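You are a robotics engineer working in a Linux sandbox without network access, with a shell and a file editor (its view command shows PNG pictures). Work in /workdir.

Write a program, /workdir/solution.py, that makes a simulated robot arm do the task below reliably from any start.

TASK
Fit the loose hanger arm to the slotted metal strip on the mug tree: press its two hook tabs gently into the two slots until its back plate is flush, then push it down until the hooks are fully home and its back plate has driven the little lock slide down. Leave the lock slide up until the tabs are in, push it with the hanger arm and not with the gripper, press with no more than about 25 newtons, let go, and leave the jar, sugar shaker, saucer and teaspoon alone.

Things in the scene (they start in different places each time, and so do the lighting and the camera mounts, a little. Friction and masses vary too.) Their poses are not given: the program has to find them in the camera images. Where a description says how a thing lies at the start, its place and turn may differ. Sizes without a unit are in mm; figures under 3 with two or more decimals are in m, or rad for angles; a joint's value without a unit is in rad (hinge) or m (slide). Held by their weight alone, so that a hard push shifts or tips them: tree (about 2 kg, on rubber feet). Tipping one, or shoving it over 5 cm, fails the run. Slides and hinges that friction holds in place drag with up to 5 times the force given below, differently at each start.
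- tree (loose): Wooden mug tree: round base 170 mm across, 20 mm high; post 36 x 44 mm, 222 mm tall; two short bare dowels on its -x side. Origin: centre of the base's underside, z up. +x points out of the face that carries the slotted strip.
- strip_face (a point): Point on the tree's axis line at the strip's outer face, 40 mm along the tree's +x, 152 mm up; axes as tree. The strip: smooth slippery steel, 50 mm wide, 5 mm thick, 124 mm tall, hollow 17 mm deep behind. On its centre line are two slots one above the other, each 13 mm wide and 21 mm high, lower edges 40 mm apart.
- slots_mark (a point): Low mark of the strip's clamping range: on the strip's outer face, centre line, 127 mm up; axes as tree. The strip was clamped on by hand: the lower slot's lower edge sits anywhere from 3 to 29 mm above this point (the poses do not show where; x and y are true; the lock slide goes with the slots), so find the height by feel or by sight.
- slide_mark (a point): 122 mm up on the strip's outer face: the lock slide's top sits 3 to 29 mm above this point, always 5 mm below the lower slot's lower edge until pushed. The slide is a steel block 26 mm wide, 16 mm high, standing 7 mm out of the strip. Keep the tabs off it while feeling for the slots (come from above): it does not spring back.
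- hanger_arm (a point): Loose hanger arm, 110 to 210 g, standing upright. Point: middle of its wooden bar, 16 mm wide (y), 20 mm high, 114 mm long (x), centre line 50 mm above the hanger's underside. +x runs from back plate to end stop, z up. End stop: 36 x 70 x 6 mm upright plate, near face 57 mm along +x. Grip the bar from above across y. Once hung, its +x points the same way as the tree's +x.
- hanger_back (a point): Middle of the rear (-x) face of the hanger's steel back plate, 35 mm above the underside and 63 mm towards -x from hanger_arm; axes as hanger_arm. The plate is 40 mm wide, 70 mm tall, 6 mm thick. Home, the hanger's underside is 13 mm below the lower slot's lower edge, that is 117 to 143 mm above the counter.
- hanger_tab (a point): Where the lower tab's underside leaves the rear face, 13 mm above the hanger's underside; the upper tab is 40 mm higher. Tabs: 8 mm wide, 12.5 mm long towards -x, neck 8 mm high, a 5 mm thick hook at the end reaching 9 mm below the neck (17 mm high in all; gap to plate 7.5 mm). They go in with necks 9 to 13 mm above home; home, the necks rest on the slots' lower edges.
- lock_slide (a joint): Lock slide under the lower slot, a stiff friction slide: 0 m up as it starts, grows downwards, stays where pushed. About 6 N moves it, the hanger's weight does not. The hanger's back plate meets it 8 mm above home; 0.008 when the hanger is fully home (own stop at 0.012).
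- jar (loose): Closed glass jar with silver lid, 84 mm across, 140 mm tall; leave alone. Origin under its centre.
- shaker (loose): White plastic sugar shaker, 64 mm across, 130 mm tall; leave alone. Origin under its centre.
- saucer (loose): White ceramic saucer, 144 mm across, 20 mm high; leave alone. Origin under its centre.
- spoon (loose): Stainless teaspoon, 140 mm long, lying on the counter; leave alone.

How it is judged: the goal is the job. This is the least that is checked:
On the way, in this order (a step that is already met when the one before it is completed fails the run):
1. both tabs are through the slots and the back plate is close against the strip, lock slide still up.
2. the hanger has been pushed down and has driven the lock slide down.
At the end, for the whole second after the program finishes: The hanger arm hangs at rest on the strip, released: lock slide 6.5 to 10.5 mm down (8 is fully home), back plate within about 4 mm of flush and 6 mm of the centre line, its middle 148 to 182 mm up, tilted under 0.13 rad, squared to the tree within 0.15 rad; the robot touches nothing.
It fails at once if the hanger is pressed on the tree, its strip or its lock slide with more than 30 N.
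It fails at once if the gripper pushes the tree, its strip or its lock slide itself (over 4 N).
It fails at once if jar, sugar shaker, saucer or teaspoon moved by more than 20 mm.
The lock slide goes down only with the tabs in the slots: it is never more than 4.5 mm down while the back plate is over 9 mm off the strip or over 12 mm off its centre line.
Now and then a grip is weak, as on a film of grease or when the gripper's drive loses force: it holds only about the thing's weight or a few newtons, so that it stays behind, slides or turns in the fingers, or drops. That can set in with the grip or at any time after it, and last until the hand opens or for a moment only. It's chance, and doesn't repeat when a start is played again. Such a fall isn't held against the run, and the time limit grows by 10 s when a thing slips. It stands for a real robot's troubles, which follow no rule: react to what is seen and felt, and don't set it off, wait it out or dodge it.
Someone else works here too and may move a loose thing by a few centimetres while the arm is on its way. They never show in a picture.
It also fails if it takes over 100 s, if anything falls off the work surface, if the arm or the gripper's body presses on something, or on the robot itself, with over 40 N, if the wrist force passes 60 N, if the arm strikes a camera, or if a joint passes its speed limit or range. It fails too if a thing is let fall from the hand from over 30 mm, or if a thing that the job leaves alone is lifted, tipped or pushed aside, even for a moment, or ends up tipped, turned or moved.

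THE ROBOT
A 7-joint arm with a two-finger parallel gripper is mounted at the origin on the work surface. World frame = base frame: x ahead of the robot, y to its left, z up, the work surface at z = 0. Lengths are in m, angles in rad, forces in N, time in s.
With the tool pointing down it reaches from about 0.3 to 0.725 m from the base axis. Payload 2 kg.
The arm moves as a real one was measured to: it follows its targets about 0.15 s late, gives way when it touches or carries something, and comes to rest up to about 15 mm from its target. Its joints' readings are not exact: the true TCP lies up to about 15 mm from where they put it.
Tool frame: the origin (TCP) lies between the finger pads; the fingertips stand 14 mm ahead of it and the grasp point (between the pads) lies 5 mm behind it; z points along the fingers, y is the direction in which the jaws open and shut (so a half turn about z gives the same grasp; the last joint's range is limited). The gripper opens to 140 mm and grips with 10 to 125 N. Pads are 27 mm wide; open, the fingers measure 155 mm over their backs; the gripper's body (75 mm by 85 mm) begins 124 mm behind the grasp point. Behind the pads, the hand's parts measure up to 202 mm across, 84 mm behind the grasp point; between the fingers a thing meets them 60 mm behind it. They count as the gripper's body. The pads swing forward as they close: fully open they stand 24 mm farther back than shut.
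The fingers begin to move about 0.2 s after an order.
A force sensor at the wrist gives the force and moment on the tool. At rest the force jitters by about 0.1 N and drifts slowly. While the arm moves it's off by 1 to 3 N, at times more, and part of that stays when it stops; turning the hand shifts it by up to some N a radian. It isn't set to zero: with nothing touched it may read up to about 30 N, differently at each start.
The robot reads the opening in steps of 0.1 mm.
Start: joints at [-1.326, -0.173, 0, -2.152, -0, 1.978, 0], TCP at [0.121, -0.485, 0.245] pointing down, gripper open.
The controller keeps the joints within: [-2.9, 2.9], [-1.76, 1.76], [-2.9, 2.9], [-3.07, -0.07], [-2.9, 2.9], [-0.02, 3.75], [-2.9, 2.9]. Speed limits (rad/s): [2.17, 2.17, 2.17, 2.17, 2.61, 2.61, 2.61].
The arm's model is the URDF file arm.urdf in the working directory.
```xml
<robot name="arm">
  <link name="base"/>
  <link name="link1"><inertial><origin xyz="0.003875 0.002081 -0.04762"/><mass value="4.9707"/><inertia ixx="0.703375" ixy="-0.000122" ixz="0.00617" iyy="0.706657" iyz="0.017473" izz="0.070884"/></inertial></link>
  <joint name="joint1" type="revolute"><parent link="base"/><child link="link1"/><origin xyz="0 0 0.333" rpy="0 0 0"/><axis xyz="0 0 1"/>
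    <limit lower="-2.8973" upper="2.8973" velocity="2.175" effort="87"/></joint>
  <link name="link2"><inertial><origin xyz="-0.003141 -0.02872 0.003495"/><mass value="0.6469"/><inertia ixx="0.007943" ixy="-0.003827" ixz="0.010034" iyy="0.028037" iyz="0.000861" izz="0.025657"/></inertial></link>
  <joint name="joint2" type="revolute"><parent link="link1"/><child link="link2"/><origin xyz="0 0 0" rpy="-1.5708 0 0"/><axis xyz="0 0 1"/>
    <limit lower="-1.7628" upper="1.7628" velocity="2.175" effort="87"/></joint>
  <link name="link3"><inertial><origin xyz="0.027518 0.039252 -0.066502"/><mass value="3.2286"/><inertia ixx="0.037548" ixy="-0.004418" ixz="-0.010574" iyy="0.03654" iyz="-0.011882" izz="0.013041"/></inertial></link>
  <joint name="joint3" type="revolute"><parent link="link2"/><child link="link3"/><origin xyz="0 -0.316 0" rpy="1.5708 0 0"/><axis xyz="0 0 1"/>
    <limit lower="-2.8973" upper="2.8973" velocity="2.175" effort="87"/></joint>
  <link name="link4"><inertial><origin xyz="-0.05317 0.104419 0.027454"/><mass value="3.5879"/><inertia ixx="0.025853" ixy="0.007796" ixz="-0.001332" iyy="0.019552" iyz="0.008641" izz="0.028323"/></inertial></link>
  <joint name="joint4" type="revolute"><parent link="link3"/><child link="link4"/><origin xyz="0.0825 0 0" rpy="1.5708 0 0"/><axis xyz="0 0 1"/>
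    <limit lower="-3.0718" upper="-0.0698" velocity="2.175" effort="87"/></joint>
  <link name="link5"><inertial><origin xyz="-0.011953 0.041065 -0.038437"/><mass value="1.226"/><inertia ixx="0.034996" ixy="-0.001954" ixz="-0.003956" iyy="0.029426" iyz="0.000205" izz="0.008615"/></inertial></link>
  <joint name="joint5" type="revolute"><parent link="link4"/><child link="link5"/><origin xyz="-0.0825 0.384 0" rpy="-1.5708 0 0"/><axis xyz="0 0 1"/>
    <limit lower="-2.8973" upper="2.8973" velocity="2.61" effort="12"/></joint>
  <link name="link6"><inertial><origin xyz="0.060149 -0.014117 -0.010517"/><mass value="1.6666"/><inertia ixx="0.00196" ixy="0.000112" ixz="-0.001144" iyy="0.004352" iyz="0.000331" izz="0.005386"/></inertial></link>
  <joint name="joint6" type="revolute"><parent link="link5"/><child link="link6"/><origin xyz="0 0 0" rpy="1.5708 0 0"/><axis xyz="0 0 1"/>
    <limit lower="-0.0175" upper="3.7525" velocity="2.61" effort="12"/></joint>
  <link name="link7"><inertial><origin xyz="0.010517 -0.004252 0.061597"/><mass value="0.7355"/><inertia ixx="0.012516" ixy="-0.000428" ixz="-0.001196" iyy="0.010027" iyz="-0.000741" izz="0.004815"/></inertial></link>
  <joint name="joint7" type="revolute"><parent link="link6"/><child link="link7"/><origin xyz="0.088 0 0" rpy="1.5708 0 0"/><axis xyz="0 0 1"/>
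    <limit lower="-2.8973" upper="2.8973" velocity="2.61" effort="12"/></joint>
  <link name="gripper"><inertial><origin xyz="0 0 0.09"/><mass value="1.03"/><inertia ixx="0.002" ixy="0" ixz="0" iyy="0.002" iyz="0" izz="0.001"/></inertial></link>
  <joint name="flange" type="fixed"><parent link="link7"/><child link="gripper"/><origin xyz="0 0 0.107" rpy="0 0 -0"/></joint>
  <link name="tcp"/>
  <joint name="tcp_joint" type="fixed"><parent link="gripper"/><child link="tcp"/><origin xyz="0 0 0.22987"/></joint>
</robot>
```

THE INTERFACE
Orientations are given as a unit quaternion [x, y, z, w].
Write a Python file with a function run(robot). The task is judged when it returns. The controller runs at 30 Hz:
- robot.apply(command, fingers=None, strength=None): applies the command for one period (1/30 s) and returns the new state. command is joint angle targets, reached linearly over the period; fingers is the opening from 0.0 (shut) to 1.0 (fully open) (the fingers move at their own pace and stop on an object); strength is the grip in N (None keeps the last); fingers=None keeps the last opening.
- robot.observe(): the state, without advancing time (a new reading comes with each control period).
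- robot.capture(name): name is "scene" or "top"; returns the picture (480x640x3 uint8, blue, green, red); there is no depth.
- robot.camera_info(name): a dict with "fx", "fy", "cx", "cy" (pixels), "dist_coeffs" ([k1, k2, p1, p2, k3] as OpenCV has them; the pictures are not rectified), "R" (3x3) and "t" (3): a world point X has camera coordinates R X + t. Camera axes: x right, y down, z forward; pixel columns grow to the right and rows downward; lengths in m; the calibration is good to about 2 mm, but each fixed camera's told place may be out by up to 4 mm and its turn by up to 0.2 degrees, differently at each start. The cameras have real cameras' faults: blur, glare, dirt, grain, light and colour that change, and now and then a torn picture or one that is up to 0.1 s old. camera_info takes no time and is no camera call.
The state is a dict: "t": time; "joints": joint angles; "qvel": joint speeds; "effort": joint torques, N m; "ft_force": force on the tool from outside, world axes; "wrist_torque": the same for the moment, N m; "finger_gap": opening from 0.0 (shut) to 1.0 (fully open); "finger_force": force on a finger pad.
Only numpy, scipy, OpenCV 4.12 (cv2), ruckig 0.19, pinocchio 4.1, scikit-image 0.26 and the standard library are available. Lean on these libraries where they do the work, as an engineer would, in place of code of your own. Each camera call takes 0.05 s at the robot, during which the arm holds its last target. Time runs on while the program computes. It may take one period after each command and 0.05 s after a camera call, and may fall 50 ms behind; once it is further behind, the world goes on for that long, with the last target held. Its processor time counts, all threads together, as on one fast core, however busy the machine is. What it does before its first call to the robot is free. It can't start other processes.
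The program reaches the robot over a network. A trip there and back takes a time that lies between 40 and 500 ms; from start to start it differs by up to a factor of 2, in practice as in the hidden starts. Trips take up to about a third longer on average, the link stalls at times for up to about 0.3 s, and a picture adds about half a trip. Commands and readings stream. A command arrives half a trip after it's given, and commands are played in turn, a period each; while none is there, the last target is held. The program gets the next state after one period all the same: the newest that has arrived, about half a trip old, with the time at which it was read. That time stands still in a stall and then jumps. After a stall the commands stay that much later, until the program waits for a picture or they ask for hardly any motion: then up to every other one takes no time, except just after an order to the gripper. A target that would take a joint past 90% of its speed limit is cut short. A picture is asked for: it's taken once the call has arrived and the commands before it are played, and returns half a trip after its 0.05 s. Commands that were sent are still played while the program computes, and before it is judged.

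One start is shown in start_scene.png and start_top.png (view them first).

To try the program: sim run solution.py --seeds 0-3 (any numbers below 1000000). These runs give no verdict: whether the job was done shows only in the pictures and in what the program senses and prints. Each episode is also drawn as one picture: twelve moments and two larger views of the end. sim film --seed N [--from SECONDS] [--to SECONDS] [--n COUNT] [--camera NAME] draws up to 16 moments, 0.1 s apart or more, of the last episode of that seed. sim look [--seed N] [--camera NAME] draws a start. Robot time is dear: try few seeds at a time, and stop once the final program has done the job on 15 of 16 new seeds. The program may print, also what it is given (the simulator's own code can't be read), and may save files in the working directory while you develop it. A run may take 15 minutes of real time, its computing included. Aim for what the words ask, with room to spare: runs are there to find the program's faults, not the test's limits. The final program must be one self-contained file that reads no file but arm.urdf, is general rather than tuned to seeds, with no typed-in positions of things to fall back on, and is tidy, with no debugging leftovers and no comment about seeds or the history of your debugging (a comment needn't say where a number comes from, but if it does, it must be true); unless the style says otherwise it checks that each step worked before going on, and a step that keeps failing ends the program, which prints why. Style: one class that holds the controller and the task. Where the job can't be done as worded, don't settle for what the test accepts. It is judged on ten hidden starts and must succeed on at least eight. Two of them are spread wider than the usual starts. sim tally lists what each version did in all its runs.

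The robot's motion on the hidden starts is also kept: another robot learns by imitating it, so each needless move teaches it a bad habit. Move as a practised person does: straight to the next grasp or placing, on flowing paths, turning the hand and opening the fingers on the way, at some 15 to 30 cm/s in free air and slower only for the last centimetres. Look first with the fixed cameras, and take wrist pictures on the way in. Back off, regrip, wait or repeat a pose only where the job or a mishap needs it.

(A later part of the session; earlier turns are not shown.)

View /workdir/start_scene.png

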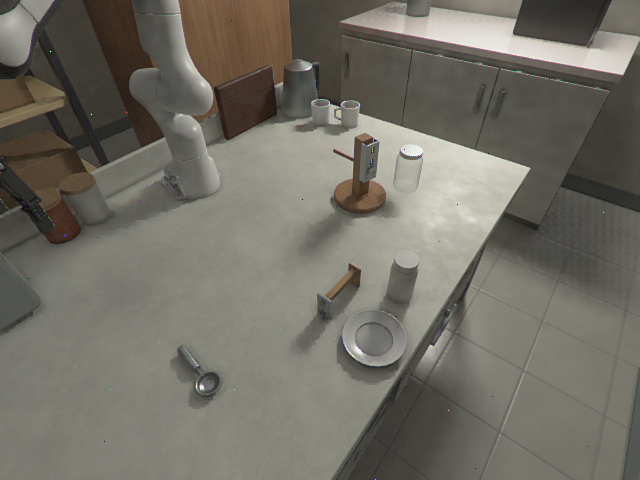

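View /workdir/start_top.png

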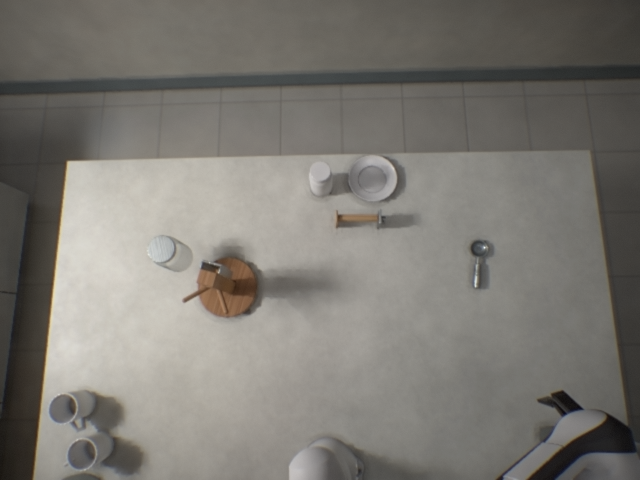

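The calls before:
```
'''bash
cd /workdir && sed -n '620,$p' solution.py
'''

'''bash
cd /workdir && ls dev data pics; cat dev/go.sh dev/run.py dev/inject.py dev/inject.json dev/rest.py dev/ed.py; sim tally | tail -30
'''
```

```text

    def gap(self):
        return self.state["finger_gap"] * STROKE

    def force(self):
        return np.mean(self.forces, 0) - self.zero

    def tare(self):
        self.zero = np.mean(self.forces, 0)

    def holding(self):
        return 0.007 < self.gap() < 0.019

    def firm(self):
        return self.holding() and self.state["finger_force"] > 0.7 * GRIP_FORCE

    def look(self, name="scene"):
        image = self.robot.capture(name)
        self.state = self.robot.observe()
        self.forces.extend([self.state["ft_force"]] * 2)
        self.sent.extend([self.sent[-1]] * 15)
        return make_view(self.robot.camera_info(name), image)

    # ------------------------------------------------------------ control

    def step(self, target, free=(), lean=(0, 0, 0), fingers=None):
        """One control period towards a tool pose.

        The command is offset by the spring stretch that damping, inertia, friction and the force `lean` take
        up, and an integrator trims what is left, except along the unit vectors `free`, where things may touch.
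        """
        self.q = self.inverse(nudged(target, self.trim[:3], self.trim[3:]), self.q)
        q = np.r_[self.q[:6], np.clip(self.q[6], -WRIST_RANGE - 0.02, WRIST_RANGE + 0.02)]
        speed = (q - self.sent[-1][1]) / DT
        self.sliding = np.clip(self.sliding + np.clip(speed / 0.012, -0.7, 0.7), -1, 1)
        J = self.jacobian(q, self.flange)
        torque = ((JOINT_DAMPER + J.T @ FLANGE_DAMPER @ J) @ speed
                  + pin.crba(self.model, self.data, q) @ np.clip((speed - self.speed) / DT, -3, 3)
                  + (self.friction[0] * (1 + self.sliding) + self.friction[1] * (1 - self.sliding)) / 2
                  + self.jacobian(q, self.tcp)[:3].T @ (self.weight * AXES[2] + lean))
        command = q + np.linalg.solve(JOINT_SPRING + J.T @ FLANGE_SPRING @ J, torque)
        command = np.clip(command, self.model.lowerPositionLimit + 0.05, self.model.upperPositionLimit - 0.05)
        self.speed, self.target = speed, target
        self.sent.append((target, q))
        before, self.state = self.state, self.robot.apply(command, fingers, GRIP_FORCE)
        self.stale = self.state["t"] <= before["t"]
        if not self.stale:
            self.forces.append(self.state["ft_force"])
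            self.update_trim(free)
            if not len(free):
                self.learn_arm(before)

    def update_trim(self, free):
        lag = int(np.percentile(self.lags, 30))
        then = self.sent[-lag][0]
        error = difference(then, self.tool())
        for axis in free:
            error[:3] -= axis * (axis @ error[:3])
        pace = np.linalg.norm(difference(self.sent[-lag - 1][0], then) * [1, 1, 1, 0.2, 0.2, 0.2]) / DT
        slack = np.array([0.2 * MM] * 3 + [0.002] * 3)
        self.trim += 1.5 * DT * (error - np.clip(error, -slack, slack)) / (1 + (pace / 0.03) ** 2)
        self.trim = np.clip(self.trim * (1 - DT * min(5 * pace, 1)), -30 * slack, 30 * slack)

    def learn_arm(self, before):
        """Learn each joint's friction and the link's delay (in periods) from free motion."""
        q, speed = np.array(self.state["joints"]), np.array(self.state["qvel"])
        acceleration = (speed - before["qvel"]) / (self.state["t"] - before["t"])
        drag = (self.state["effort"] - pin.rnea(self.model, self.data, q, speed, acceleration)
                - self.weight * self.jacobian(q, self.tcp)[2])
        if np.abs(acceleration).max() < 1.5:
            moving = np.array([speed > 0.02, speed < -0.02])
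            self.friction += moving * np.clip(drag - self.friction, -0.4, 0.4) * 0.08
        if np.linalg.norm(speed) > 0.3:
            self.lags.append(len(self.sent) - np.argmin([np.linalg.norm(q - sent) for _, sent in self.sent]))
            self.lags[-1] = min(self.lags[-1], len(self.sent) - 1)

    def hold(self, seconds, until=None, **orders):
        for _ in range(round(seconds / DT)):
            self.step(self.target, **orders)
            if until and until():
                return True
        return False

    def follow(self, path, speed=0.3, end_speed=0., stop=None, **orders):
        """Follow a path of tool coordinates. If stop() comes true, brake and return False."""
        distances = timing(path[1][-1], speed, end_speed)
        for i, (s, x) in enumerate(zip(distances, along(path, distances))):
            self.step(tool_pose(x), **orders)
            if stop and stop():
                stride = s - distances[max(i - 1, 0)]
                for x in along(path, s + np.cumsum(np.arange(stride, 0, -2 * DT ** 2)[1:])):
                    self.step(tool_pose(x), **orders)
                return False
        return True

    def move(self, *poses, radius=0.03, **options):
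        """Move through nearby tool poses."""
        here = self.here()
        corners = [here] + [tool_coordinates(T, here[3]) for T in poses]
        return self.follow(flowing_path(corners, [radius] * (len(poses) - 1)), **options)

    def route(self, T, outline):
        """The shortest flowing path to T that is within reach, above the loose things and clear of the tree."""
        here, goal = self.here(), tool_coordinates(T)
        tree = carry(pose((*self.tree[:2], 0), self.tree[2]), TREE_POINTS)
        across = np.array([goal[1] - here[1], here[0] - goal[0], 0, 0, 0, 0])
        across /= max(np.linalg.norm(across), 0.1)
        paths = []
        for height in CRUISE_HEIGHT + np.arange(5) * 0.03:
            start, end = (x + UP * max(height - x[2], 0) for x in (here, goal))
            for aside, share in [(0, 0.5)] + [(a, s) for a in (-0.2, -0.12, -0.05, 0.05, 0.12, 0.2) for s in (0.5, 0.8)]:
                middle = start + (end - start) * share + across * aside
                corners = [(x, radius) for x, radius, needed in ((start, 0.06, start[2] > here[2] + 0.04),
                                                                 (middle, np.inf, True),
                                                                 (end, 0.05, end[2] > goal[2] + 0.04)) if needed]
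                paths.append(flowing_path([here, *(x for x, _ in corners), goal], [r for _, r in corners]))
        best, least = None, np.inf
        for path in sorted(paths, key=lambda path: path[1][-1]):
            cost = path[1][-1]
            if cost > least:
                break
            poses = [tool_pose(x) for x in along(path, np.arange(0, cost, 0.02))]
            clearance = [cdist(carry(P, outline), tree).min() for P in poses]
            cost += 10 * sum(max(0.04 - c, 0) + max(0.3 - np.hypot(*P[:2, 3]), 0) + 10 * max(stretch(P) - 0.695, 0)
                             for c, P in zip(clearance, poses))
            if cost < least:
                best, least = path, cost
        return best

    # ------------------------------------------------------------ finding things

    def survey(self):
        """Find the tree and the standing hanger with both cameras."""
        for _ in range(TRIES):
            views = [self.look("scene"), self.look("top")]
            guess = np.r_[spot_tree(views), 0, np.mean(SLOT_RANGE)]
            found, score = match_upright(views, tree_bodies, guess, np.arange(-12, 12) * np.pi / 12, 6, [(), ()])
            if score < GOOD_MATCH:
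                continue
            top_tree = fit_tree(views[1], found[1], 0.01, [2, 2, 1, 1, 0])
            tree = fit_tree(views[0], np.r_[found[0][:2], top_tree[2], guess[3]], 0.015, [2, 2, 1])
            self.tree = fit_tree(views[0], scan_slot_height(views[0], tree), 0.005, [1, 0, 0])
            self.tree[2] += 0.4 * wrap(top_tree[2] - self.tree[2])
            trees = [tree_bodies(views[0], self.tree), tree_bodies(views[1], top_tree)]
            guess = spot_bar(views, trees, BAR_HEIGHT + 0.005)
            turns = np.add.outer([0, np.pi], [-0.1, 0, 0.1]).ravel()
            found, seen = match_upright(views, standing_bodies, guess, turns, 6, trees)
            print('survey', self.tree, round(score, 2), found[0], round(seen, 2))
            if seen < GOOD_MATCH:
                continue
            from_top = fit_standing(views[1], found[1], lambda body: far_to_near(views[1], body, trees[1]))
            from_top[:2] += self.tree[:2] - top_tree[:2]
            hidden = share_in_sight(views[0], standing_bodies(views[0], from_top), trees[0]) < 0.5
            start = from_top if hidden else np.r_[found[0][:2], from_top[2]]
            self.hanger = fit_standing(views[0], start, lambda body: far_to_near(views[0], body, trees[0]))
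            self.hanger[2] += 0.5 * wrap(from_top[2] - self.hanger[2])
            return
        raise RuntimeError("the cameras don't show the tree and the hanger standing on the counter")

    def check_tree(self, view, cover):
        """Follow the tree if it has been moved."""
        (tree,), score = match_upright([view], tree_bodies, self.tree, [0], 24, [cover])
        print('tree check', tree - self.tree, round(score, 2))
        if score > FAIR_MATCH and np.linalg.norm(tree[:2] - self.tree[:2]) > 0.0055:
            (tree,), _ = match_upright([view], tree_bodies, tree, np.linspace(-0.45, 0.45, 7), 4, [cover])
            tree = fit_tree(view, tree, 0.0005, [2, 1, 1, 0, 0], ignored(cover))
            if np.linalg.norm(tree[:2] - self.tree[:2]) > 0.003:
                print("The tree has been moved.", tree - self.tree)
                self.tree = tree

    def check_before_grasp(self):
        """With the open hand over the hanger, see where the hand really is and whether things were moved.

        Returns False if the hanger should be in sight and isn't.
        """
        view, read, finger = self.look(), self.tool(), finger_shape(self.gap())

        def hand(pixels):
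            return hand_bodies(view, nudged(read, shift_for(view, read[:3, 3], pixels, BIAS_AXES)), finger)

        def scene(pixels, body):
            return far_to_near(view, body + hand(pixels), tree_bodies(view, self.tree))

        (pixels,), (score,) = match(view, "finger", [hand((0, 0))], 13)
        pixels = pixels * (score > FAIR_MATCH)
        self.check_tree(view, hand(pixels))
        cover = hand(pixels)[1:] + tree_bodies(view, self.tree)
        (hanger,), seen = match_upright([view], standing_bodies, self.hanger, np.linspace(-0.6, 0.6, 9), 24, [cover])
        change = hanger - self.hanger
        print('pregrasp', round(score, 2), change, round(seen, 2))
        if seen < FAIR_MATCH and share_in_sight(view, standing_bodies(view, self.hanger), cover) > 0.5:
            return False
        if seen > FAIR_MATCH and (np.linalg.norm(change[:2]) > 0.006 or abs(change[2]) > 0.1):
            self.hanger = fit_standing(view, hanger, lambda body: scene(pixels, body))
        pixels, _ = fit(view, lambda p: scene(p, standing_bodies(view, self.hanger)), pixels, [2, 2], [0.5, 0.5],
                        [1, 0, 0], window(view, hand(pixels)[:2], 6))
        self.note_bias(read, hand(pixels)[-1][1])
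        print('bias', self.bias * 1e3)
        return True

    def check_in_hand(self):
        """See where the held hanger is. Returns False if it has slipped too far in the fingers.

        Its height is taken from the joints, since it was known on the counter; the picture gives the rest.
        """
        view, read, finger = self.look(), self.tool(), finger_shape(BAR_WIDTH)
        tool = nudged(read, self.bias_at(read))
        in_hand = np.linalg.inv(self.grip)
        axes = (tool @ in_hand)[:3, :3].T

        def poses(p):
            """Tool and hanger from a level shift and turn of both, and a slide (x, z) and pitch in the hand."""
            T = nudged(tool, (*p[:2], 0), p[2:5])
            return nudged(T, -p[5:7] @ axes[::2]), nudged(T, 0, p[7] * axes[1]) @ in_hand

        def bodies(p):
            T, H = poses(p)
            return hand_bodies(view, T, finger, [(HANGER, H)])

        start = np.zeros(8)
        (pixels,), (score,) = match(view, "finger", [bodies(start)], 9)
        start[:2] = shift_for(view, tool[:3, 3], pixels)[:2] * (score > FAIR_MATCH)
        self.check_tree(view, bodies(start))
        trees = tree_bodies(view, self.tree)
        cover, pitches = bodies(start)[2:] + trees, np.arange(-8, 9) * 0.12
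        shifts, scores = match(view, "wood", [bodies(np.r_[start[:7], pitch])[1:2] for pitch in pitches], 9, cover)
        _, (in_place,) = match(view, "wood", [bodies(start)[1:2]], 3, cover)
        best = scores.argmax()
        print('inhand coarse', start[:2] * 1e3, round(score, 2), pitches[best], shifts[best], scores[best].round(2), round(in_place, 2))
        slipped = scores[best] > max(in_place + 0.1, FAIR_MATCH)
        if slipped:
            slide = shift_for(view, tool[:3, 3], shifts[best], axes[::2])
            tool = nudged(tool, slide)
            start[5:] = *axes[::2] @ slide, pitches[best]
        p, covariance = fit(view, lambda p: trees + bodies(p), start,
                            [0.008, 0.008, 0.01, 0.01, 0.02, 0.008, 0.008, 0.1 if slipped else 0.02],
                            [MM, MM, 0.015, 0.015, 0.015, MM, MM, 0.02], [2, 1, 1, 0, 0],
                            window(view, bodies(start)[:3], 7))
        print('inhand', (p * 1e3).round(1), (np.sqrt(np.diag(covariance)) * 1e3).round(1))
        T, H = poses(p)
        self.note_bias(read, T)
        if np.linalg.norm(p[5:7]) > 0.015 or abs(p[7]) > 0.1:
            self.grip = relative(poses(np.r_[p[:7], np.clip(p[7], -0.3, 0.3)])[1], T)
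            return False
        self.held = relative(H, read)
        self.felt_shift = -TOUCH_LATE * AXES[0]
        sight = (H[:3, 3] - view["eye"]) @ strip_pose(self.tree)[:3, :3]
        sight *= (0.006 if slipped else 0.003) / sight[2]
        self.doubt = np.outer(sight, sight) + AXES * (1.2 * MM) ** 2
        return True

    def check_hung(self):
        """How far above home the released hanger is seen, or None if it isn't on the strip."""
        view, read = self.look(), self.tool()
        hand = hand_bodies(view, nudged(read, self.bias_at(read)), finger_shape(self.gap()))
        trees = tree_bodies(view, self.tree)

        def hanging(p):
            """The hanger at (aside, height, yaw), leaning out from its plate's lower edge by a pitch."""
            edge = np.array([BACK, 0, BAR_HEIGHT])
            T = self.entry((-TAB_LENGTH, p[0], p[1] - ENTRY_ABOVE_HOME))
            return [(HANGER, T @ pose(-edge, p[2], p[3]) @ pose(edge))]

        start = np.array([0, 0.003, 0, 0.045])
        _, (seen,) = match(view, "wood", [hanging(start)], 3, hand + trees)
        p, _ = fit(view, lambda p: trees + hanging(p) + ignored(hand), start, [0.001, 0.006, 0.02, 0.01],
                   [MM, MM, 0.02, 0.02], [2, 1, 1, 0, 0], window(view, hanging(start), 9))
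        sight = share_in_sight(view, hanging(p), hand + trees)
        print('hung', p * 1e3, round(seen, 2), round(sight, 2))
        return None if seen < 0.4 and sight > 0.4 else p[1]

    # ------------------------------------------------------------ picking up and carrying

    def entry(self, offset):
        """The hanger's pose with its tabs' tips at (gap, aside, up) from the middle of the slots' mouths."""
        nominal = np.array([BACK + TAB_LENGTH, 0, HOME_ABOVE_SLOT + ENTRY_ABOVE_HOME])
        return strip_pose(self.tree) @ pose(nominal + self.felt_shift + offset)

    def hover(self):
        return self.entry((HOVER_GAP, 0, max(CRUISE_HEIGHT - self.entry((0, 0, 0))[2, 3], 0.012)))

    def choose_grip(self):
        """Grip near the back plate, leaning back as far as the reach to the tree needs, the way round that works."""
        above = nudged(standing(self.hanger), (0, 0, CRUISE_HEIGHT - BAR_HEIGHT))
        grip = min((pose(GRIP_POINT, 0, -tilt, np.pi) for tilt in np.linspace(0, 0.35, 15)),
                   key=lambda grip: max(stretch(self.hover() @ grip), stretch(above @ grip) - 0.02, 0.66))
        turned = grip @ pose(yaw=np.pi)
        if (abs(self.wrist_angle(standing(self.hanger) @ grip)) > WRIST_RANGE
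                and abs(self.wrist_angle(self.hover() @ turned)) < WRIST_RANGE - 0.08):
            return turned
        return grip

    def grasp_pose(self, grip, above=0.):
        """The tool's pose, as read, for a grip. A turn beyond the wrist's range is left to the closing pads."""
        T = standing(self.hanger) @ grip
        T = nudged(T, above * AXES[2] - self.bias_at(T))
        wrist = self.wrist_angle(T)
        if abs(wrist) > WRIST_RANGE and abs(wrist - self.q[6]) > 5:
            wrist -= np.sign(wrist) * 2 * np.pi
        return nudged(T, 0, AXES[2] * (wrist - np.clip(wrist, -WRIST_RANGE, WRIST_RANGE)))

    def open(self):
        self.weight = 0.
        self.hold(1.2, lambda: self.gap() > 0.7 * OPENING * STROKE, fingers=OPENING, free=AXES)

    def close(self):
        """Close the fingers. Returns whether they hold the bar."""
        self.hold(1., lambda: self.state["finger_force"] > 20 or self.gap() < 0.004, fingers=0., free=AXES)
        self.hold(0.1, free=AXES)
        return self.holding()

    def pick(self):
        grip = self.choose_grip()
        above = self.grasp_pose(grip, 0.065)
        way = difference(above, self.target)
        if np.linalg.norm(way[:2]) > 0.05 or np.linalg.norm(way[3:]) > 0.7:
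            self.follow(self.route(above, HAND_POINTS), fingers=OPENING)
        elif np.linalg.norm(way[:3]) > 0.01:
            self.move(above, speed=0.2)
        self.hold(0.1)
        if not (self.check_before_grasp() or self.check_before_grasp()):
            print("The hanger isn't where it was.")
            self.stand_back()
            self.survey()
            return False
        self.tare()
        if not self.move(self.grasp_pose(grip, 0.06), self.grasp_pose(grip), radius=0.015, speed=0.15,
                         stop=lambda: self.force()[2] > 7):
            print("The fingers met something on the way down.")
        elif self.close():
            read = self.tool()
            miss = carry(np.linalg.inv(standing(self.hanger)), read[:3, 3] + self.bias_at(read)) - GRIP_POINT
            self.grip = nudged(grip, miss * [1, 0, 1])
            return True
        else:
            print("The fingers didn't get hold of the bar.")
        self.open()
        self.move(self.grasp_pose(grip, 0.065), speed=0.2)
        return False

    def outline(self):
        return np.vstack([HAND_POINTS, carry(np.linalg.inv(self.grip), HANGER_POINTS)])

    def bring(self):
        """Carry the hanger to just in front of the slots and look at it there."""
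        grasp, goal = self.target, self.hover() @ self.grip
        path = self.route(nudged(goal, -self.bias_at(goal)), self.outline())
        for attempt in range(TRIES):
            self.weight = HANGER_WEIGHT
            if self.follow(path, stop=lambda: not self.firm() or np.linalg.norm(self.force()) > BUMP_FORCE):
                break
            if self.target[2, 3] > grasp[2, 3] + 0.02 or attempt == TRIES - 1:
                print("The hanger met something." if self.firm() else "The grip has gone weak on the way.")
                return False
            print("The grip is weak; gripping again.")
            self.move(grasp, speed=0.1, free=AXES)
            self.open()
            if not self.close():
                return False
        self.hold(0.1)
        if not self.check_in_hand():
            print("The hanger has slipped in the fingers.")
            return False
        return True

    def put_back(self):
        """Stand the hanger where it was picked up, if it is still in the hand, and open the hand."""
        if self.holding():
            above = self.grasp_pose(self.grip, 0.035)
            if self.target[2, 3] > above[2, 3] + 0.005:
                self.follow(self.route(above, self.outline()), end_speed=0.04, stop=lambda: not self.holding())
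        if self.holding():
            self.move(self.grasp_pose(self.grip, -0.002), speed=0.05,
                      stop=lambda: self.force()[2] > 5 or not self.holding())
        self.open()
        if self.target[2, 3] < BAR_HEIGHT + 0.05:
            self.move(nudged(self.target, (0, 0, BAR_HEIGHT + 0.065 - self.target[2, 3])), speed=0.2)

    def stand_back(self):
        """Take the arm out of the cameras' way."""
        self.follow(self.route(self.rest, HAND_POINTS), fingers=OPENING)
        self.hold(0.1)

    # ------------------------------------------------------------ fitting

    def offset(self):
        """The tabs' measured (gap, aside, up)."""
        return carry(relative(self.entry((0, 0, 0)), self.tool() @ np.linalg.inv(self.held)), TAB_POINT) - TAB_POINT

    def felt(self):
        """The force on the hanger, in the strip's axes."""
        return self.force() @ strip_pose(self.tree)[:3, :3]

    def yielding(self):
        """The velocity along the strip that gives way to what is felt."""
        felt = self.felt()[1:]
        return 0.003 * (felt - np.clip(felt, -0.7, 0.7))

    def press(self, aim, velocity, lean=1., free=1):
        """One period of pressing gently on the strip while moving along it. `aim` is updated in place."""
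        axes = strip_pose(self.tree)[:3, :3].T
        miss = self.felt()[0] - PRESS_FORCE
        if not self.stale:
            aim += DT * np.r_[np.clip(0.005 * (miss - np.clip(miss, -0.6, 0.6)), -0.02, 0.02), velocity]
        self.step(self.entry(aim) @ self.held, free=axes[:free], lean=-lean * PRESS_FORCE * axes[0])

    def touch(self, spot):
        """Lay the tabs on the strip at (aside, up). Returns the gap at which it was felt, or None."""
        aim = np.r_[0.003 + np.sqrt(self.doubt[0, 0]), spot]
        self.move(self.entry(aim + (0.008, 0, 0)) @ self.held, self.entry(aim) @ self.held, speed=0.08,
                  end_speed=0.017, stop=lambda: self.felt()[0] > PRESS_FORCE)
        while aim[0] > -0.025 and self.firm():
            if self.felt()[0] > 1.6:
                return self.offset()[0]
            self.press(aim, (0, 0), lean=0.)
        return None

    def slide(self, aim, end):
        """Slide the tabs along the strip to `end`. Returns "in", "blocked" from below, or None."""
        while self.firm():
            felt, gap, way = self.felt(), self.offset()[0], end - aim[1:]
            if gap < (-0.0007 if felt[2] > 3 else -0.002):
                return "in"
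            if felt[2] > 3 and way[1] < 0:
                return "blocked"
            if np.linalg.norm(way) < 0.1 * MM:
                break
            speed = 0.01 * np.clip(2 * felt[0] / PRESS_FORCE, 0.2, 1)
            self.press(aim, way * min(speed / np.linalg.norm(way), 1 / DT))
        return None

    def feel_for_slots(self, aim, levels, width):
        """Slide down through the expected place, then from side to side at each level. Returns whether in."""
        middle = 0.
        outcome = self.slide(aim, aim[1:] * -0.0045 / max(aim[2], 0.0045)) if levels[0] == 0 else None
        for i, level in enumerate(levels):
            side = width * (-1) ** i
            if outcome == "blocked":
                middle = self.offset()[2] + LOCK_BELOW_ENTRY - level
            if outcome != "in":
                outcome = self.slide(aim, np.array([side, middle + level]))
            if outcome is None:
                outcome = self.slide(aim, np.array([-side, aim[2]]))
        return outcome == "in"

    def enter(self):
        """Press the tabs through the slots. Returns whether the plate stopped a tab's length in."""
        aim = self.offset()
        gaps = deque([0.], 4)
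        for _ in range(round(3 / DT)):
            self.press(aim, self.yielding(), free=3)
            gaps.append(self.offset()[0])
            if gaps[-1] < -TAB_LENGTH - 0.004:
                break
            if gaps[-1] < 0.002 - TAB_LENGTH and np.ptp(gaps) < 0.4 * MM and self.felt()[0] > PRESS_FORCE / 2:
                return True
        return False

    def insert(self):
        """Get the tabs through the slots and the plate flush. Returns whether they are."""
        for height, levels, width in SEARCHES:
            self.tare()
            slant = np.array([self.doubt[1, 2] / self.doubt[2, 2], 1])
            gap = self.touch(height * slant)
            print('touch', gap and gap * 1e3, np.sqrt(np.diag(self.doubt)) * 1e3, slant)
            if gap is not None:
                straight_in = gap < -0.6 * TAB_LENGTH
                gap += TAB_LENGTH * straight_in
                shift, _ = condition(np.zeros(3), self.doubt, AXES[0], gap, 1.5 * MM)
                self.felt_shift += (gap, *shift[1:])
                found = straight_in or self.feel_for_slots(self.offset(), levels, width)
                print('slide', found, shift * 1e3, self.offset() * 1e3)
                if found and self.enter():
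                    print('enter', self.offset() * 1e3)
                    return True
            print("The tabs didn't go in.")
            self.move(self.entry((0.004, *self.offset()[1:])) @ self.held, self.entry((0.025, 0, 0.015)) @ self.held,
                      radius=0.005, speed=0.06)
            self.hold(0.1)
            if not (self.firm() and self.check_in_hand()):
                break
        return False

    def push_home(self):
        """Push down until the force rises at the end of the slide's travel.

        Returns "home", "stalled" or "slipped", and the height at which the plate met the slide.
        """
        aim = self.offset()
        start = top = aim[2]
        drag, waited, outcome = PUSH_LIMIT, 0, "slipped"
        for _ in range(round(6 / DT)):
            push, height = self.felt()[2], self.offset()[2]
            if push < 3 and drag == PUSH_LIMIT:
                top = height
            travel = top - height
            if 0.002 < travel < 0.006:
                drag = push
            limit = min(drag + 7, PUSH_LIMIT)
            waited += push > limit - 1.5
            if travel > SLIDE_TRAVEL + 0.003 or start - height > ENTRY_ABOVE_HOME + 0.006 or not self.holding():
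                break
            if travel > SLIDE_TRAVEL - MM and (push > drag + 4 or waited > 0.3 / DT):
                outcome = "home"
                break
            if waited > 1 / DT:
                outcome = "stalled"
                break
            self.press(aim, (self.yielding()[0], -np.clip(0.0018 * (limit - push), -0.02, 0.02)), free=3)
        print('push', outcome, round(push, 1), 'drag', round(drag, 1), 'top', top * 1e3, self.offset() * 1e3)
        return outcome, max(top, start - 0.005)

    def release(self):
        """Take the force off, let go and draw the fingers off the bar."""
        self.trim[:] = 0
        self.move(self.tool(), speed=0.1, free=AXES)
        self.open()
        self.move(nudged(self.target, -0.075 * self.target[:3, 2]), speed=0.2)

    def seat(self):
        """Push the hanger home and let go, gripping it anew if needed. Returns False if it came off the strip."""
        for attempt in range(TRIES):
            outcome, top = self.push_home()
            if not attempt:
                self.felt_shift += (0, self.offset()[1], top + ENTRY_ABOVE_HOME - SLIDE_TRAVEL)
            self.release()
            height = self.check_hung()
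            if height is None:
                print("The hanger isn't on the strip.")
                return False
            if height < 0.0035 and (outcome == "home" or (outcome == "stalled" and attempt)):
                return True
            print(f"The push didn't get it home ({outcome}, {height / MM:.0f} mm short); gripping again.")
            height = np.clip(height, 0, SLIDE_TRAVEL) - ENTRY_ABOVE_HOME
            self.move(self.entry((-TAB_LENGTH, 0, height)) @ self.held, speed=0.15)
            self.hold(0.2)
            self.tare()
            if not self.close():
                raise RuntimeError("can't get hold of the hanger on the strip")
        raise RuntimeError("the hanger won't go home with the force allowed")

    def probe(self):
        pass

    def run(self):
        self.survey()
        for _ in range(2 * TRIES):
            if not self.pick():
                continue
            if not (self.bring() and self.insert()):
                self.put_back()
            elif self.probe() or self.seat():
                print("The hanger is home.")
                return
        raise RuntimeError("the hanger couldn't be brought into the slots")


def run(robot):
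    try:
        HangerFitter(robot).run()
    except RuntimeError as reason:
        print(f"Giving up: {reason}.")
```

```text
data:
e1_548.pkl
g000_info.json
g000_scene0.png
g000_scene1.png
g000_scene2.png
g000_top0.png
g000_top1.png
g000_top2.png
g001_info.json
g001_scene0.png
g001_top0.png
g002_info.json
g002_scene0.png
g002_top0.png
g003_info.json
g003_scene0.png
g003_top0.png
g004_info.json
g004_scene0.png
g004_top0.png
g005_info.json
g005_scene0.png
g005_top0.png
g006_info.json
g006_scene0.png
g006_top0.png
g007_info.json
g007_scene0.png
g007_top0.png
g008_info.json
g008_scene0.png
g008_top0.png
g009_info.json
g009_scene0.png
g009_top0.png
g010_info.json
g010_scene0.png
g010_top0.png
g011_info.json
g011_scene0.png
g011_top0.png
g012_info.json
g012_scene0.png
g012_top0.png
g013_info.json
g013_scene0.png
g013_top0.png
g014_info.json
g014_scene0.png
g014_top0.png
g015_info.json
g015_scene0.png
g015_top0.png
g016_info.json
g016_scene0.png
g016_top0.png
g017_info.json
g017_scene0.png
g017_top0.png
g018_info.json
g018_scene0.png
g018_top0.png
g019_info.json
g019_scene0.png
g019_top0.png
g020_info.json
g020_scene0.png
g020_top0.png
g021_info.json
g021_scene0.png
g021_top0.png
g022_info.json
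g022_scene0.png
g022_top0.png
g023_info.json
g023_scene0.png
g023_top0.png
g024_info.json
g024_scene0.png
g024_top0.png
g025_info.json
g025_scene0.png
g025_top0.png
s1.pkl
s10.pkl
s11.pkl
s12.pkl
s13.pkl
s17.pkl
s18.pkl
s2.pkl
s24.pkl
s25.pkl
s3.pkl
s4.pkl
s5.pkl
s6.pkl
s7.pkl
s8.pkl
s9.pkl

dev:
a1.py
a2.py
a3.py
an.py
ed.py
exp1.py
fake.py
go.sh
grab.py
inject.json
inject.py
last.txt
mont.py
plan.py
probe.py
res.json
rest.py
run.py
t1.py
t2.py
t3.py
t4.py
t5.py
t6.py
t7.py
t8.py
tags.txt
vis.py

pics:
film_27_1.png
film_28_7.png
film_29_12.png
film_30_7.png
film_34_1.png
film_34_2.png
film_34_3.png
film_34_4.png
film_35_3.png
film_36_12.png
film_37_8.png
film_38_17.png
film_39_24.png
film_41_24.png
film_41_25.png
film_43_5.png
film_43_6.png
film_45_17.png
film_45_18.png
film_46_24.png
film_47_5.png
film_48_17.png
film_49_13.png
film_52_10.png
film_52_11.png
film_52_9.png
look_1.png
look_2.png
m_scene0.png
m_scene1.png
m_top0.png
m_top1.png
p.png
p2.png
part_0_17.png
part_1_13.png
part_2_10.png
z.png
#!/bin/bash
cd /workdir; sim run ${2:-dev/run.py} --seeds $1 > dev/last.txt 2>&1
python3 - <<'P'
import re,os
seed=None
for l in open('/workdir/dev/last.txt'):
    m=re.match(r'seed (\d+):',l)
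    if m: seed=m[1]
    m=re.search(r'LOG (\S+)',l)
    if m: os.path.exists(m[1]) and os.rename(m[1],f'data/s{seed}.pkl')
    elif 'printed:' not in l: print(l.rstrip().replace("(forces smoothed over 0.04 s; joint_speed as a share of its limit)",""))
P
import sys, pickle, traceback; sys.path.insert(0,'/workdir')
import numpy as np, solution as S
np.set_printoptions(precision=4,suppress=True,linewidth=200)
class Spy:
    def __init__(s,r): s.r=r; s.log=[]; s.pics=[]; s.task=None
    def observe(s): return s.r.observe()
    def camera_info(s,n): return s.r.camera_info(n)
    def capture(s,n):
        im=s.r.capture(n); s.pics.append(dict(cam=n,im=im,state=s.r.observe(),i=len(s.log),by=sys._getframe(2).f_code.co_name,vars={k:np.copy(v) for k,v in vars(s.task).items() if isinstance(v,(np.ndarray,float))})); return im
    def apply(s,c,f=None,st=None):
        o=s.r.apply(c,f,st); t=s.task; fr=sys._getframe(1); names=[]
        while fr and fr.f_code.co_name!='run': names.append(fr.f_code.co_name); fr=fr.f_back
        s.log.append(dict(cmd=np.array(c),state=o,target=t.target,q=t.q,trim=t.trim.copy(),zero=t.zero,held=t.held,fs=t.felt_shift.copy(),tree=np.copy(t.tree),lag=int(np.percentile(t.lags,30)),ph='/'.join([n for n in names[:0:-1] if n not in('press','follow')][-2:]))); return o
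def run(robot,cls=S.HangerFitter):
    spy=Spy(robot); fits=[]; real=S.fit
    def fit(view,scene,start,spread,steps,blurs,roi,*a,**k):
        r=real(view,scene,start,spread,steps,blurs,roi,*a,**k); fits.append(dict(pic=[i for i,p in enumerate(spy.pics) if p['im'] is view['image']][0],bodies=scene(r[0]),roi=roi,start=np.array(start),p=r[0].copy(),cov=r[1])); return r
    S.fit=fit
    info={c:robot.camera_info(c) for c in('scene','top')}
    name='data/r%08d.pkl'%int(abs(info['scene']['t'][0])*1e8); print('LOG',name)
    task=spy.task=cls(spy)
    try: task.run()
    except Exception: traceback.print_exc(file=sys.stdout)
    finally:
        S.fit=real
        pickle.dump(dict(info=info,log=spy.log,pics=spy.pics,fits=fits,friction=task.friction),open(name,'wb'))
"""Dev only: fakes a weak grip by lowering the commanded strength at a chosen phase."""
import sys; sys.path.insert(0,'/workdir/dev')
import run as R, numpy as np, json
S=R.S
PHASE,TICK,MODE=json.load(open('/workdir/dev/inject.json'))
class Weak:
    def __init__(s,r): s.r=r; s.n=0; s.on=False; s.done=False
    def __getattr__(s,k): return getattr(s.r,k)
    def apply(s,c,f=None,st=None):
        fr=sys._getframe(1); names=[]
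        while fr: names.append(fr.f_code.co_name); fr=fr.f_back
        s.n+=PHASE in names
        if s.n>=TICK and not s.done: s.on=s.done=True; print('INJECT',s.r.observe()['t']); s.k=0
        if f is not None and f>0: s.on=False
        if s.on and MODE=='drop': s.k+=1; return s.r.apply(c,.16 if s.k<12 else 0.,st)
        return s.r.apply(c,f,10. if s.on else st)
def run(robot): R.run(Weak(robot))
["bring",45,"drop"]
import sys; sys.path.insert(0,'/workdir/dev')
import run as R, numpy as np
S=R.S
class P(S.HangerFitter):
    first=True
    def push_home(s):
        if not s.first: return super().push_home()
        s.first=False; aim=s.offset()
        while s.felt()[2]<2.: s.press(aim,(0,-.008),free=3)
        print('RESTING',s.offset()*1e3); return 'slipped',s.offset()[2]
def run(robot): R.run(robot,P)
class Ed:
    def __init__(s,f='/workdir/solution.py'): s.f=f; s.s=open(f).read()
    def rep(s,a,b):
        assert a in s.s,a
        s.s=s.s.replace(a,b)
    def cut(s,a,b,new=''):
        i=s.s.index(a); j=s.s.index(b,i); s.s=s.s[:i]+new+s.s[j:]
    def save(s): open(s.f,'w').write(s.s)
version 1, dev/grab.py: 1 runs, on seeds 0; peak wrist force 0 N, highest fall 0 mm, largest shift of a thing to be left alone 0 mm
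version 2, dev/grab.py: 25 runs, on seeds 1-25; peak wrist force 0 N, highest fall 0 mm, largest shift of a thing to be left alone 0 mm
version 3, dev/exp1.py: 1 runs, on seeds 1; peak wrist force 5 N, highest fall 0 mm, largest shift of a thing to be left alone 0 mm
version 4, dev/run.py: 2 runs, on seeds 7,12; peak wrist force 53 N, highest fall 0 mm, largest shift of a thing to be left alone 0 mm
version 5, dev/run.py: 1 runs, on seeds 7; peak wrist force 22 N, highest fall 0 mm, largest shift of a thing to be left alone 0 mm
version 6, dev/probe.py: 9 runs, on seeds 1-4,8,12,17,24; peak wrist force 26 N, highest fall 0 mm, largest shift of a thing to be left alone 0 mm
version 7, dev/run.py: 7 runs, on seeds 5-6,17-18,24-25; peak wrist force 26 N, highest fall 0 mm, largest shift of a thing to be left alone 0 mm
version 8, dev/inject.py: 3 runs, on seeds 5,13,17; peak wrist force 17 N, highest fall 347 mm, largest shift of a thing to be left alone 0 mm
version 9, dev/rest.py: 3 runs, on seeds 9-11; peak wrist force 87 N, highest fall 601 mm, largest shift of a thing to be left alone 9 mm
The program as it stands hasn't run.
```

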